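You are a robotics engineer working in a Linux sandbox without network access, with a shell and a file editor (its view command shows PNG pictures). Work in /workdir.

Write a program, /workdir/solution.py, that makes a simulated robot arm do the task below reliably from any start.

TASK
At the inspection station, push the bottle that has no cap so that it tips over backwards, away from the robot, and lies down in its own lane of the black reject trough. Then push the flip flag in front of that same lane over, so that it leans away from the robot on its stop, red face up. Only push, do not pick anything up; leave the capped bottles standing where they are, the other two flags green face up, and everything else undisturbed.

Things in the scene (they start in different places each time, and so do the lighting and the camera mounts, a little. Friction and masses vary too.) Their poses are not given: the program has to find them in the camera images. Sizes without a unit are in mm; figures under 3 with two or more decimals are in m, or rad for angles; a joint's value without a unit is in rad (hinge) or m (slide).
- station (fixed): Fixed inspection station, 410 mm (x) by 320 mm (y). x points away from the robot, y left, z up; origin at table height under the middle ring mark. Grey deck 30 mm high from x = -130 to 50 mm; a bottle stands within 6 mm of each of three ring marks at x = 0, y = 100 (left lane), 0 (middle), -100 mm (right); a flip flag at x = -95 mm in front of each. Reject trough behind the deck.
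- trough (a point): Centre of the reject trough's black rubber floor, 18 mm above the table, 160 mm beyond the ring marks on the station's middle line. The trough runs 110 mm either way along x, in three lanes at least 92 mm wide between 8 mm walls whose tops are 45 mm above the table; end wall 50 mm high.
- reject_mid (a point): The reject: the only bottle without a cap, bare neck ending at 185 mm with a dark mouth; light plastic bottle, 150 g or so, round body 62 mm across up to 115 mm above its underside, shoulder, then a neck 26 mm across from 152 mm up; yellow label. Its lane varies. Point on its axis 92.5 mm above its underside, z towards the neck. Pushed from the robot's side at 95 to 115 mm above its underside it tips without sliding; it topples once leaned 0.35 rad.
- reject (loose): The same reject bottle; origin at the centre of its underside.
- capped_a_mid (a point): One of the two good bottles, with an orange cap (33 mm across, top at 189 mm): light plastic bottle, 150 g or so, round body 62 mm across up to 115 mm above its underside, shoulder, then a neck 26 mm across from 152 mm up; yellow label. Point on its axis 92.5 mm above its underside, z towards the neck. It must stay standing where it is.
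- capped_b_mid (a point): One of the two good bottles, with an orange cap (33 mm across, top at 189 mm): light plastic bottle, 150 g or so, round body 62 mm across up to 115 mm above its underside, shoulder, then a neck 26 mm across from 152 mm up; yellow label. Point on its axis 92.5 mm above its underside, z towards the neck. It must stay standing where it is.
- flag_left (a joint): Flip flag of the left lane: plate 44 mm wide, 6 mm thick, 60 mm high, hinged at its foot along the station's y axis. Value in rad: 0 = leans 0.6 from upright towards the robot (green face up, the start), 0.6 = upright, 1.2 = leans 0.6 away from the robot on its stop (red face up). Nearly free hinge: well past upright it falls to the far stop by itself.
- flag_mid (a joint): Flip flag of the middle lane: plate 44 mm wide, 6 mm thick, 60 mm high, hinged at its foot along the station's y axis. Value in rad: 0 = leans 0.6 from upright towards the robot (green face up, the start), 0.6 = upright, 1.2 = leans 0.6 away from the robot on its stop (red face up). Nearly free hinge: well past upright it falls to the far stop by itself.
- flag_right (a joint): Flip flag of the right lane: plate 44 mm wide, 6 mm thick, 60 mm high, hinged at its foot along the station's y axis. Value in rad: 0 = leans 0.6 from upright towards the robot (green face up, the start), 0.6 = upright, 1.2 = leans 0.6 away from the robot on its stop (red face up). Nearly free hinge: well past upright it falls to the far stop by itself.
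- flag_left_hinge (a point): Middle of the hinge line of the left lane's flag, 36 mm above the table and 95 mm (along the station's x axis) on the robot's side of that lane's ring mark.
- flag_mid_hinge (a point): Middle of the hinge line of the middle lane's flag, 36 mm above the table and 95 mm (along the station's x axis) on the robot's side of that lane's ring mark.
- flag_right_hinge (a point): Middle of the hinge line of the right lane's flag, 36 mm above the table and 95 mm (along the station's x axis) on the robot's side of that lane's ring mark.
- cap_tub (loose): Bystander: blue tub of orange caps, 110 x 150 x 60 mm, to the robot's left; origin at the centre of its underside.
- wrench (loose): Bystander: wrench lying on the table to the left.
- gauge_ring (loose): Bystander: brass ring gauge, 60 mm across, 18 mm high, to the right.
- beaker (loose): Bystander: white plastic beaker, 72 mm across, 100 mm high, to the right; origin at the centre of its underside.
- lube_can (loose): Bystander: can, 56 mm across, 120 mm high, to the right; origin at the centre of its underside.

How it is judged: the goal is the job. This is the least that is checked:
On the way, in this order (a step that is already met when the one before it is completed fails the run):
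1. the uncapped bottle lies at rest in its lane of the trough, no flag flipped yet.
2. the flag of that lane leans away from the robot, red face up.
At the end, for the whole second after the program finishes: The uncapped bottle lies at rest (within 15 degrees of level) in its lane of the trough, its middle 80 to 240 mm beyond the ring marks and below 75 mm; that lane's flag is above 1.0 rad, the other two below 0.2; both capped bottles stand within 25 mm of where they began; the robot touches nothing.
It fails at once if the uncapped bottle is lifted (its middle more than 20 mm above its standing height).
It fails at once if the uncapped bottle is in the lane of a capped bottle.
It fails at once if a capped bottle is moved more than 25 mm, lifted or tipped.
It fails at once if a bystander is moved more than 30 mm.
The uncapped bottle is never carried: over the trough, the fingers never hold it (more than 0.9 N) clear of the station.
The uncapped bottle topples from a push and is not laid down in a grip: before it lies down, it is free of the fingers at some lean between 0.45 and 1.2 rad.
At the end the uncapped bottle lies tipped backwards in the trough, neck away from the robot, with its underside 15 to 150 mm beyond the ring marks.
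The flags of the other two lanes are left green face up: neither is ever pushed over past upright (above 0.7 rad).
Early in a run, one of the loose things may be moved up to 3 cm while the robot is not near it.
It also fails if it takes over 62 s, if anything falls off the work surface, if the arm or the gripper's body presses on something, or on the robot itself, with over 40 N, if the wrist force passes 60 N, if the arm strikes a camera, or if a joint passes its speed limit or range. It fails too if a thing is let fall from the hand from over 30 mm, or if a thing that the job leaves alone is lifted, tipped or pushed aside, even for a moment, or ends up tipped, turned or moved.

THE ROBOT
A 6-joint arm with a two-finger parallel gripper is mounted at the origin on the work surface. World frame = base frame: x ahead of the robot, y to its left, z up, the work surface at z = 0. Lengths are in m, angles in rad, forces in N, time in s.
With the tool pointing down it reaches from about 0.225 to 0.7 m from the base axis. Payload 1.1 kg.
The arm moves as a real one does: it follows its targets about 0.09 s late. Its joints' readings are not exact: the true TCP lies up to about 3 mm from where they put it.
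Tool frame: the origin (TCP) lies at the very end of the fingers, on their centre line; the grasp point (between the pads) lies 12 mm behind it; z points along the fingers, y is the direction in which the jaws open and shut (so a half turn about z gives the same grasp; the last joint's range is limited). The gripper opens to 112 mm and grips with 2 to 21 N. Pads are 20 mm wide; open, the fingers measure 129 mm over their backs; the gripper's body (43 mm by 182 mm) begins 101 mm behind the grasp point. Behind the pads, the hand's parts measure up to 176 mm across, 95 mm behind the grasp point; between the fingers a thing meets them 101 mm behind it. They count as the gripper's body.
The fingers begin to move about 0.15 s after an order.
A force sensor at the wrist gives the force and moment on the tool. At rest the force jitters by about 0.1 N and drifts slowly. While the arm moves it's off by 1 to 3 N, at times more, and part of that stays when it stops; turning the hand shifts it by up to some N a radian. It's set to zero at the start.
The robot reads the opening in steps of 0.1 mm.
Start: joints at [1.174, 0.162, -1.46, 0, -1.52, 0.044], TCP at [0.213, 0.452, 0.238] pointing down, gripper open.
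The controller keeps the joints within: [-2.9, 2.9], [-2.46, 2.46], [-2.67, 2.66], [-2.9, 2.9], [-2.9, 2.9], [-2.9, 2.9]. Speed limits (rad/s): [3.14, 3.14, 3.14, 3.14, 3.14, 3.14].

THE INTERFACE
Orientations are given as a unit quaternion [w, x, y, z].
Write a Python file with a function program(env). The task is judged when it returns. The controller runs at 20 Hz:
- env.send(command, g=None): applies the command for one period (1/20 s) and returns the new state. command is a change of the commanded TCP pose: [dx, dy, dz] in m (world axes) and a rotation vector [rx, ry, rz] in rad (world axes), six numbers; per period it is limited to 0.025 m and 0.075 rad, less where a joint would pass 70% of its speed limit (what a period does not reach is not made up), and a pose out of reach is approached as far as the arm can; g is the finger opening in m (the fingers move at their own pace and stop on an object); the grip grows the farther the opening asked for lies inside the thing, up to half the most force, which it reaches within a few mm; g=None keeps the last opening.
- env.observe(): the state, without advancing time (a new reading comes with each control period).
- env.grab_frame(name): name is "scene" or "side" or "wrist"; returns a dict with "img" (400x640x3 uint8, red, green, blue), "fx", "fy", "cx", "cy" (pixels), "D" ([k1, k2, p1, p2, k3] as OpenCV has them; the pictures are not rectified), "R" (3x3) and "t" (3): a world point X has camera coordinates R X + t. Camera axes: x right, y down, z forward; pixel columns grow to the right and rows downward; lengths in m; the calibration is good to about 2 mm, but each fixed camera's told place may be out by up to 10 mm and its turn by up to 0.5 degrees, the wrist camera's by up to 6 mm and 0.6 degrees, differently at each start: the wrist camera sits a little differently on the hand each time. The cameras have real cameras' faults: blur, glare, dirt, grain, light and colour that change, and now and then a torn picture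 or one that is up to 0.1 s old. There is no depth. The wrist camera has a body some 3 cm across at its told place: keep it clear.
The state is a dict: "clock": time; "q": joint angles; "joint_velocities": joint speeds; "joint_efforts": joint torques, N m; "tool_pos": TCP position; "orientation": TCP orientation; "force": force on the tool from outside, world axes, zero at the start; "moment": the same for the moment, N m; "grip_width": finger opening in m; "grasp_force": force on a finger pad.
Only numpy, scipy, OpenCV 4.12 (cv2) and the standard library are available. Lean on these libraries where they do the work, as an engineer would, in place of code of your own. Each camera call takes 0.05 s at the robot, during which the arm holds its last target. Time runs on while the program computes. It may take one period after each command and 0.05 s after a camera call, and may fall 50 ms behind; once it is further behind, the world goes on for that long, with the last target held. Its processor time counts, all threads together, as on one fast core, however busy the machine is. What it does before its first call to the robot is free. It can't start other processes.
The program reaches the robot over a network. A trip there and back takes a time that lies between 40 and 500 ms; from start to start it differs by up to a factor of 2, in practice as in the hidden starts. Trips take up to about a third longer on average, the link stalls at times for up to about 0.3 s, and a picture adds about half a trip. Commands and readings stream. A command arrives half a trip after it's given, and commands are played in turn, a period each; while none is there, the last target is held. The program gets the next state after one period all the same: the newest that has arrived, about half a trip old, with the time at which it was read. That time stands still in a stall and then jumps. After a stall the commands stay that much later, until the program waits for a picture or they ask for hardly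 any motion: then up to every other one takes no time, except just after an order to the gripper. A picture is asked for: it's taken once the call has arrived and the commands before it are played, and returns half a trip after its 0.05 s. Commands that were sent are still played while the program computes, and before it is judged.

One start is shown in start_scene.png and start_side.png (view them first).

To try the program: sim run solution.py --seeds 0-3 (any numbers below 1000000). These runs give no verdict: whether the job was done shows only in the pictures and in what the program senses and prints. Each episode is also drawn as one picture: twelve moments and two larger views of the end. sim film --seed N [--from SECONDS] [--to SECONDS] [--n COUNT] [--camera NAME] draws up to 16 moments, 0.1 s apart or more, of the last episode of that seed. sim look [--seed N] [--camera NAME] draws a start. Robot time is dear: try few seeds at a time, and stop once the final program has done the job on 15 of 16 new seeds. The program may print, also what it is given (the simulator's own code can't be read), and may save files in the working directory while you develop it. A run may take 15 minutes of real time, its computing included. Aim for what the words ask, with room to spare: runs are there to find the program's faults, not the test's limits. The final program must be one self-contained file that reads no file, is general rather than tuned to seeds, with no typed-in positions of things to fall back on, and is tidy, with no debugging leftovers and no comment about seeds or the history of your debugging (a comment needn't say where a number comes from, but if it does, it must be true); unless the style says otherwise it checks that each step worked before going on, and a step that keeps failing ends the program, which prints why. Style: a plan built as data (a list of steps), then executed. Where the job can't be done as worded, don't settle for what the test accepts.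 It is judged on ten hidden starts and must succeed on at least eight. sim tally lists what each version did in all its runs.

View /workdir/start_scene.png

View /workdir/start_side.png

```bash
cd /workdir; ls -la; sim --help; sim run --help; sim look --help; sim film --help; nproc; python3 -c "import cv2,scipy,sys;print(cv2.__version__,scipy.__version__,sys.version)"
```

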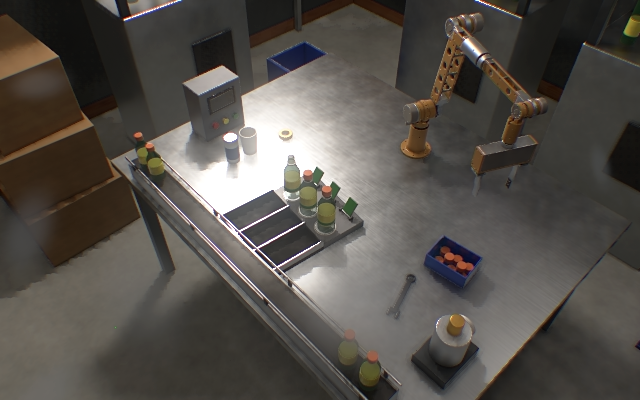

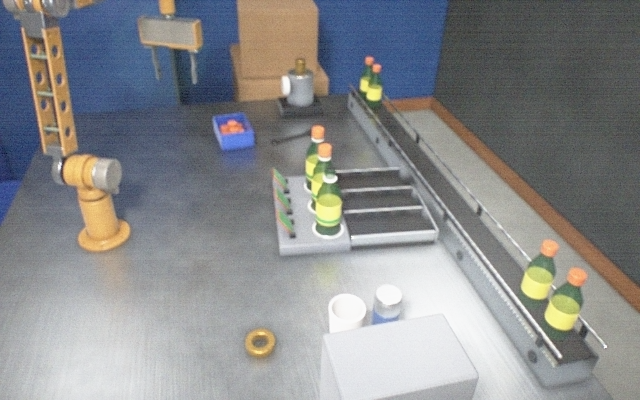

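```text
total 736
drwxr-xr-x  3 agent agent   4096 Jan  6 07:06 .
drwxr-xr-x 23 root  root    4096 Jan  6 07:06 ..
drwxr-xr-x  2 agent agent   4096 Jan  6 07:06 pics
-rw-r--r--  1 agent agent 296125 Jan  1  1970 start_scene.png
-rw-r--r--  1 agent agent 439942 Jan  1  1970 start_side.png
usage: sim [-h] {run,look,film,tally} ...

positional arguments:
  {run,look,film,tally}

options:
  -h, --help            show this help message and exit
usage: sim run [-h] [--seeds SEEDS] [--film] program

positional arguments:
  program

options:
  -h, --help     show this help message and exit
  --seeds SEEDS
  --film
usage: sim look [-h] [--seed SEED] [--camera CAMERA]

options:
  -h, --help       show this help message and exit
  --seed SEED
  --camera CAMERA
usage: sim film [-h] [--seed SEED] [--from START] [--to STOP] [--n N]
                [--camera CAMERA]

options:
  -h, --help       show this help message and exit
  --seed SEED
  --from START
  --to STOP
  --n N
  --camera CAMERA
4
4.12.0 1.16.1 3.13.15 (main, Aug  5 2026, 12:25:43) [GCC 15.3.0]
```

```bash
cd /workdir; for s in 0 1 2 3; do sim look --seed $s; done; sim look --seed 0 --camera wrist; ls pics; sim tally
```

```text
picture: /workdir/pics/look_1.png
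picture: /workdir/pics/look_2.png
picture: /workdir/pics/look_3.png
picture: /workdir/pics/look_4.png
picture: /workdir/pics/look_5.png
look_1.png
look_2.png
look_3.png
look_4.png
look_5.png
no runs yet
```

```bash
cd /workdir/pics; python3 -c "
import cv2,numpy as np
ims=[cv2.imread(f'look_{i}.png') for i in range(1,6)]
print([i.shape for i in ims])
"
```

View /workdir/pics/look_1.png

View /workdir/pics/look_2.png

View /workdir/pics/look_5.png

```text
[(400, 640, 3), (400, 640, 3), (400, 640, 3), (400, 640, 3), (400, 640, 3)]
```

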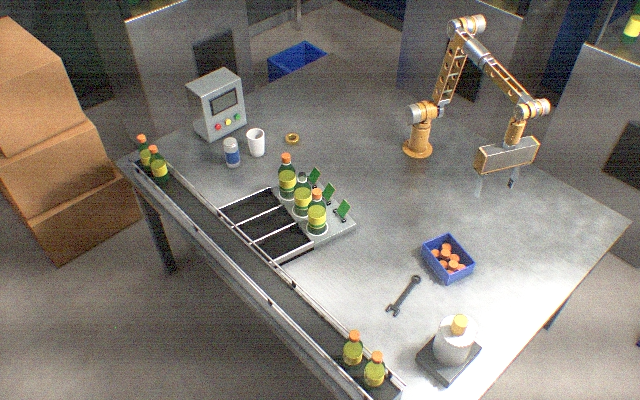

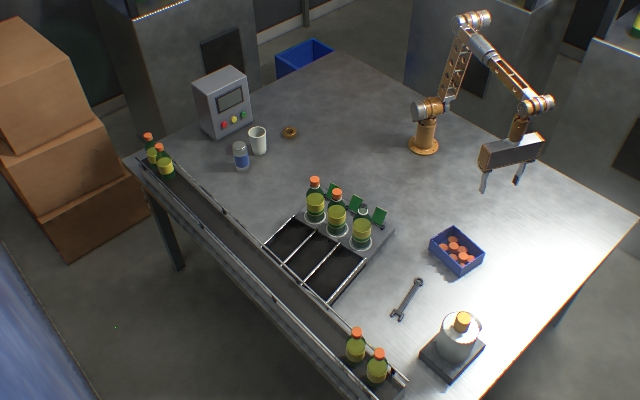

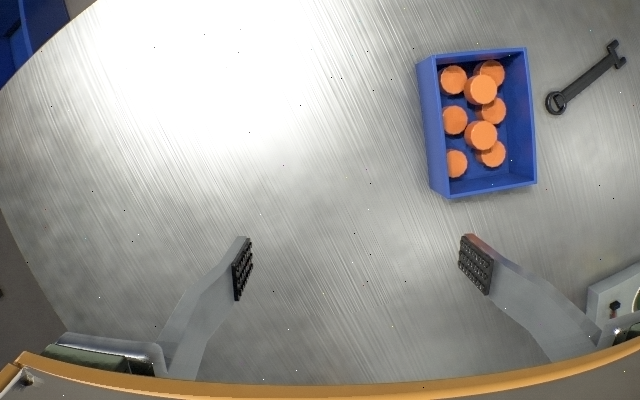

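```bash
cd /workdir; mkdir -p dev data; cat > dev/probe.py <<'E'
import numpy as np, pickle, time
from scipy.spatial.transform import Rotation as Ro
def program(env):
    np.set_printoptions(precision=4,suppress=True)
    s=env.observe(); print(s)
    fr={}
    for n in ("scene","side","wrist"):
        f=env.grab_frame(n); fr[n]=f
        print(n,{k:v for k,v in f.items() if k!='img'}, -np.array(f['R']).T@f['t'], env.observe()['clock'])
    q=s['orientation'];R=Ro.from_quat([*q[1:],q[0]]).as_matrix();print(R)
    f=fr['wrist'];C=-np.array(f['R']).T@f['t']
    print('cam in tool',R.T@(C-s['tool_pos']),R.T@np.array(f['R']).T)
    pickle.dump((s,fr),open('/workdir/data/probe_%d.pkl'%int(abs(fr['scene']['t'][0])*1e6),'wb'))
E
sim run dev/probe.py --seeds 0; ls data pics
```

```bash
cd /workdir; for s in 4 5 6 7 8 9; do sim look --seed $s >/dev/null; done; ls pics; cd pics; python3 -c "
import cv2,numpy as np
ims=[cv2.imread(f'look_{i}.png') for i in [3,4,6,7,8,9,10,11]]
ims=[cv2.resize(i[110:330,180:460],None,fx=1.6,fy=1.6) for i in ims]
cv2.imwrite('m.png',np.vstack([np.hstack(ims[:4]),np.hstack(ims[4:])]))
"
```

View /workdir/pics/m.png

```text
seed 0: ran (1.77 s)
  peaks (forces smoothed over 0.04 s; joint_speed as a share of its limit): {'wrist_N': 0.01, 'joint_speed': 0.0}
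  printed:
    {'clock': 0.0, 'q': array([ 1.1736,  0.1615, -1.4599,  0.0029, -1.5172,  0.0437]), 'joint_velocities': array([ 0.0004, -0.0004, -0.0008, -0.0003, -0.0005, -0.    ]), 'joint_efforts': array([  0.0039, -11.9754,   9.0424,  -0.4502,  -0.0143,   0.0019]), 'tool_pos': array([0.213 , 0.4534, 0.2383]), 'orientation': array([-0.002 ,  0.8446,  0.5353,  0.0004]), 'force': array([0., 0., 0.]), 'moment': array([-0.    , -0.0004,  0.0002]), 'grasp_force': 0.0, 'grip_width': 0.111549}
    scene {'fx': 513.8888888888889, 'fy': 513.8888888888889, 'cx': 319.5, 'cy': 199.5, 'D': array([0., 0., 0., 0., 0.]), 'R': array([[-0.7288,  0.6846,  0.0099],
           [ 0.4945,  0.5363, -0.6839],
           [-0.4735, -0.4936, -0.7295]]), 't': array([ 0.3996, -0.2093,  2.1682])} [1.4215 0.9088 1.4345] 0.1083
    side {'fx': 493.69, 'fy': 493.69, 'cx': 316.42, 'cy': 177.2, 'D': array([0., 0., 0., 0., 0.]), 'R': array([[ 0.9629, -0.2695, -0.0155],
           [-0.1585, -0.5179, -0.8406],
           [ 0.2185,  0.8118, -0.5414]]), 't': array([-0.5402,  0.1661,  1.2883])} [ 0.265  -1.1055  0.8288] 0.2667
    wrist {'fx': 344.15, 'fy': 344.16, 'cx': 319.5, 'cy': 199.5, 'D': array([-0.1849,  0.02  ,  0.    ,  0.    ,  0.    ]), 'R': array([[ 0.9041, -0.4273, -0.0029],
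           [-0.416 , -0.8817,  0.2228],
           [-0.0978, -0.2002, -0.9749]]), 't': array([0.0193, 0.4595, 0.5274])} [0.2252 0.5189 0.4118] 0.4417
    [[ 0.4269  0.9043 -0.0016]
     [ 0.9043 -0.4269  0.0038]
     [ 0.0028 -0.003  -1.    ]]
    cam in tool [ 0.065  -0.0174 -0.1732] [[-0.0005 -0.9742 -0.2255]
     [ 1.     -0.0005  0.    ]
     [-0.0001 -0.2255  0.9742]]
1 run
data:
probe_399646.pkl

pics:
look_1.png
look_2.png
look_3.png
look_4.png
look_5.png
```

```text
look_1.png
look_10.png
look_11.png
look_2.png
look_3.png
look_4.png
look_5.png
look_6.png
look_7.png
look_8.png
look_9.png
```

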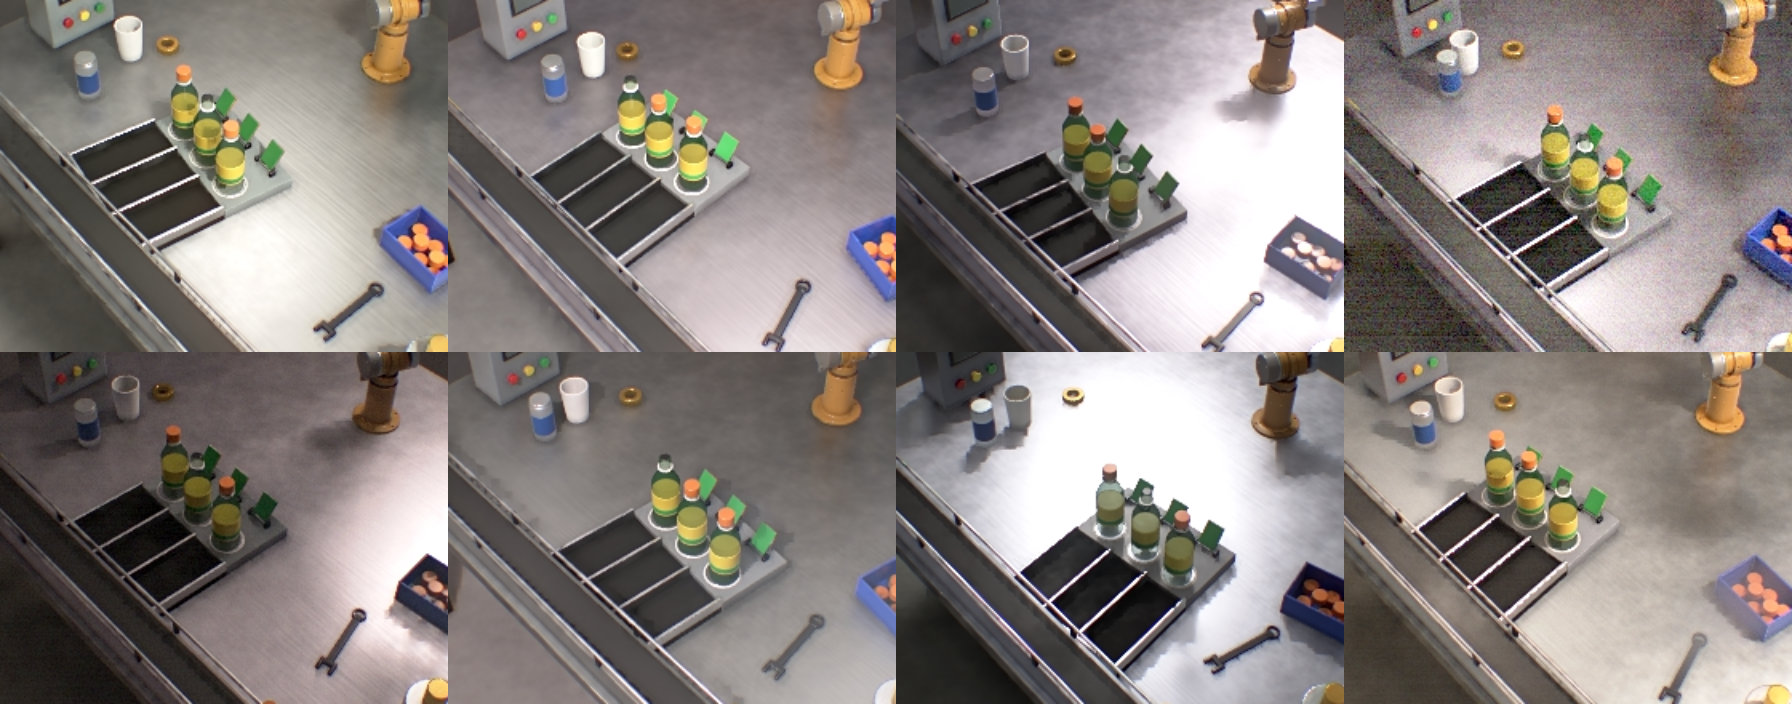

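```bash
cd /workdir; cat > dev/base.py <<'E'
import cv2, numpy as np
from scipy.spatial.transform import Rotation
cv2.setNumThreads(1)
LANES=np.array([.1,0,-.1])
def project(f,P):
    c=P@np.asarray(f['R']).T+f['t']
    xy=c[...,:2]/c[...,2:]
    k1,k2=f['D'][:2]
    r2=(xy**2).sum(-1,keepdims=True)
    return xy*(1+k1*r2+k2*r2*r2)*[f['fx'],f['fy']]+[f['cx'],f['cy']]
def maps(img):
    im=cv2.GaussianBlur(img.astype(np.float32),(0,0),1.2)
    im*=np.median(im)/np.median(im.reshape(-1,3)[::7],axis=0)
    r,g,b=cv2.split(im); s=im.max(2)+25
    yellow=np.clip((np.minimum(r,g)-b-np.abs(r-g))/s/.25,0,1)
    green=np.clip((g-np.maximum(r,b))/s/.15,0,1)
    v=im.mean(2)
    dark=np.clip(1.5-2*v/cv2.blur(v,(91,91)),0,1)
    return [cv2.GaussianBlur(m,(0,0),3) for m in (yellow,green,dark)]
def coarse(frames):
    pts=[np.array([[0,y,.11] for y in LANES]),np.array([[-.115,y,.065] for y in LANES]),
         np.array([[x,y,.03] for y in LANES for x in (.12,.17,.22)])]
    X,Y,A=np.meshgrid(np.arange(.3,.8,.01),np.arange(-.35,.35,.01),np.arange(-.7,.71,.07),indexing='ij')
    X,Y,A=[v.reshape(-1,1).astype(np.float32) for v in (X,Y,A)]
    sc=0
    for f in frames:
        for m,p in zip(maps(f['img']),pts):
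            P=np.stack([X+np.cos(A)*p[:,0]-np.sin(A)*p[:,1],Y+np.sin(A)*p[:,0]+np.cos(A)*p[:,1],0*X+p[:,2]],-1)
            uv=np.rint(project(f,P)).astype(int)
            sc=sc+np.sqrt(m[np.clip(uv[...,1],0,399),np.clip(uv[...,0],0,639)]+.01).mean(1)
    i=sc.argmax()
    return np.array([X[i,0],Y[i,0],A[i,0]],float),sc[i]
def tool_rot(yaw,tilt=0):
    return Rotation.from_euler('ZY',[yaw,-tilt])*Rotation.from_euler('x',np.pi)
def pose(s):
    return np.array(s['tool_pos']),Rotation.from_quat(s['orientation'],scalar_first=True)
class Arm:
    def __init__(s,env):
        s.env=env; s.p,s.r=pose(env.observe())
    def move(s,p,r,v=.25,w=.9,g=None):
        d=p-s.p; rv=(r*s.r.inv()).as_rotvec()
        n=int(np.ceil(20*1.5*max(np.linalg.norm(d)/v,np.linalg.norm(rv)/w,.2)))
        u=np.linspace(0,1,n+1)
        for k in np.diff(u*u*(3-2*u)): st=s.env.send(np.r_[d*k,rv*k],g)
        s.p,s.r=p,r
        return st
    def hold(s,t):
        for _ in range(int(t*20)): st=s.env.send(np.zeros(6))
        return st
def world(st,p):
    return Rotation.from_euler('z',st[2]).apply(p)+[st[0],st[1],0]
E
cat > dev/t.py <<'E'
import sys,pickle,glob,time;sys.path.insert(0,'dev')
from base import *
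s,fr=pickle.load(open(glob.glob('data/probe*')[0],'rb'))
t=time.time();print(coarse([fr['scene'],fr['side']]),time.time()-t)
print(coarse([fr['scene']]),coarse([fr['side']]))
print(tool_rot(0,.3).as_matrix())
E
python3 dev/t.py
cat dev/base.py > dev/collect.py; cat >> dev/collect.py <<'E'
import pickle
def program(env):
    np.set_printoptions(precision=3,suppress=True)
    arm=Arm(env)
    fx=[env.grab_frame(n) for n in ('scene','side')]
    st,sc=coarse(fx); print(st,sc,env.observe()['clock'])
    arm.move(arm.p+[0,0,.08],arm.r,g=.112)
    out=[]
    for (x,y,z,yaw,tilt) in [(-.04,0,.32,1.57,0),(-.06,0,.32,0,0.2),(-.04,0,.32,-1.57,0),(-.12,0,.27,0,.35)]:
        arm.move(world(st,[x,y,z]),tool_rot(st[2]+yaw,tilt),g=0 if z<.3 else None)
        s=arm.hold(.5); f=env.grab_frame('wrist'); s=arm.hold(.1)
        print(s['clock'],s['q'],s['tool_pos']-arm.p,(pose(s)[1]*arm.r.inv()).as_rotvec(),s['force'])
        out.append((s,f))
    fx2=[env.grab_frame(n) for n in ('scene','side')]
    pickle.dump((st,fx,out,fx2),open('/workdir/data/c_%d.pkl'%int(abs(fx[0]['t'][0])*1e6),'wb'))
E
```

```text
(array([ 0.58999997, -0.04      , -0.14      ]), np.float32(4.8895144)) 0.5178501605987549
(array([ 0.58999997, -0.05      , -0.20999999]), np.float32(2.5868275)) (array([ 0.58999997, -0.04      , -0.14      ]), np.float32(2.3840423))
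[[ 9.55336489e-01 -3.61907875e-17  2.95520207e-01]
 [ 3.08148791e-33 -1.00000000e+00 -1.22464680e-16]
 [ 2.95520207e-01  1.16994977e-16 -9.55336489e-01]]
```

```bash
cd /workdir; sim run dev/collect.py --seeds 0-2; ls data pics
```

```text
seed 0: ran (17.36 s, 0.35 s of it while the program computed)
  peaks (forces smoothed over 0.04 s; joint_speed as a share of its limit): {'wrist_N': 1.02, 'joint_speed': 0.29}
  printed:
    [ 0.59 -0.04 -0.14] 4.8895144 0.6083
    5.475 [-0.023  0.313 -1.09  -0.003 -1.736 -1.454] [ 0.    -0.001  0.   ] [-0.003 -0.003  0.001] [-0.485  0.103 -0.148]
    8.875 [-0.003  0.09  -1.369 -0.03  -1.488  0.137] [ 0.    -0.001  0.   ] [-0.002  0.003 -0.001] [ 0.427 -0.776 -0.071]
    12.2833 [-0.028  0.319 -1.083  0.003 -1.742  1.684] [ 0.    -0.002  0.   ] [ 0.003  0.002 -0.002] [ 0.048 -1.244 -0.251]
    15.7417 [ 0.036 -0.193 -1.785 -0.067 -1.208  0.189] [ 0.    -0.001  0.   ] [-0.003  0.003 -0.001] [ 0.57  -0.599  0.156]
seed 1: ran (16.44 s, 0.19 s of it while the program computed)
  peaks (forces smoothed over 0.04 s; joint_speed as a share of its limit): {'wrist_N': 1.11, 'joint_speed': 0.29}
  printed:
    [0.6  0.1  0.21] 4.5141215 0.4083
    4.7167 [ 0.199  0.362 -1.027 -0.003 -1.75  -1.581] [ 0.    -0.002  0.   ] [-0.002 -0.004  0.   ] [ 0.055  0.565 -0.28 ]
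    8.0917 [ 0.199  0.133 -1.319 -0.001 -1.492 -0.011] [ 0.    -0.001  0.   ] [-0.003  0.002  0.   ] [-0.397 -0.055  0.301]
    11.4667 [ 0.197  0.368 -1.018  0.003 -1.758  1.558] [ 0.001 -0.001  0.   ] [ 0.002  0.003 -0.   ] [-0.241  0.564 -0.165]
    14.8917 [ 0.195 -0.15  -1.744  0.002 -1.201 -0.015] [ 0.    -0.001  0.   ] [-0.004  0.002 -0.001] [-0.323  0.186 -0.319]
seed 2: ran (17.14 s, 0.25 s of it while the program computed)
  peaks (forces smoothed over 0.04 s; joint_speed as a share of its limit): {'wrist_N': 1.11, 'joint_speed': 0.29}
  printed:
    [ 0.58 -0.02 -0.14] 4.9989343 0.5083
    5.2167 [ 0.014  0.282 -1.129 -0.003 -1.728 -1.417] [ 0.    -0.001  0.   ] [-0.003 -0.003  0.001] [-0.25   0.048  0.013]
    8.625 [ 0.041  0.062 -1.4   -0.038 -1.487  0.181] [ 0.    -0.001  0.   ] [-0.002  0.003 -0.001] [ 0.04  -0.44   0.162]
    12.0583 [ 0.008  0.287 -1.123  0.003 -1.734  1.721] [ 0.001 -0.002  0.   ] [ 0.003  0.002 -0.002] [-0.211 -0.151 -0.1  ]
    15.5167 [ 0.093 -0.219 -1.809 -0.087 -1.216  0.25 ] [ 0.    -0.001  0.   ] [-0.003  0.004 -0.001] [-0.322 -0.166  0.35 ]
seed 0 drawn, picture: /workdir/pics/film_4_0.png
seed 1 drawn, picture: /workdir/pics/film_4_1.png
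seed 2 drawn, picture: /workdir/pics/film_4_2.png
3 run
data:
c_399646.pkl
c_410527.pkl
c_437870.pkl
probe_399646.pkl

pics:
film_4_0.png
film_4_1.png
film_4_2.png
look_1.png
look_10.png
look_11.png
look_2.png
look_3.png
look_4.png
look_5.png
look_6.png
look_7.png
look_8.png
look_9.png
m.png
```

```bash
cd /workdir; python3 -c "
import pickle,glob,cv2,numpy as np
rows=[]
for p in sorted(glob.glob('data/c_*')):
    st,fx,out,fx2=pickle.load(open(p,'rb'))
    rows.append(np.vstack([f['img'] for s,f in out]))
    from scipy.spatial.transform import Rotation as Ro
    for s,f in out:
        R=Ro.from_quat(s['orientation'],scalar_first=True).as_matrix();C=-f['R'].T@f['t']
        print(np.round(R.T@(C-s['tool_pos']),4),np.round(Ro.from_matrix(R.T@f['R'].T).as_rotvec(),4))
cv2.imwrite('pics/m.png',np.hstack(rows)[...,::-1])
"
```

View /workdir/pics/m.png

View /workdir/pics/film_4_0.png

```text
[ 0.0651 -0.0174 -0.1732] [-0.1788 -0.1785  1.5638]
[ 0.065  -0.0173 -0.1732] [-0.1788 -0.1788  1.5644]
[ 0.065  -0.0175 -0.1732] [-0.1783 -0.179   1.5638]
[ 0.065  -0.0176 -0.1732] [-0.1791 -0.1787  1.5629]
[ 0.065  -0.0174 -0.1732] [-0.1787 -0.1785  1.5639]
[ 0.065  -0.0173 -0.1732] [-0.1788 -0.1788  1.5644]
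[ 0.0649 -0.0175 -0.1732] [-0.1782 -0.1792  1.5636]
[ 0.065  -0.0175 -0.1732] [-0.1789 -0.1787  1.5632]
[ 0.065  -0.0174 -0.1732] [-0.1788 -0.1785  1.5639]
[ 0.065  -0.0175 -0.1732] [-0.1788 -0.1788  1.5641]
[ 0.065  -0.0175 -0.1732] [-0.1782 -0.179   1.5638]
[ 0.065  -0.0175 -0.1732] [-0.179  -0.1787  1.5632]
```

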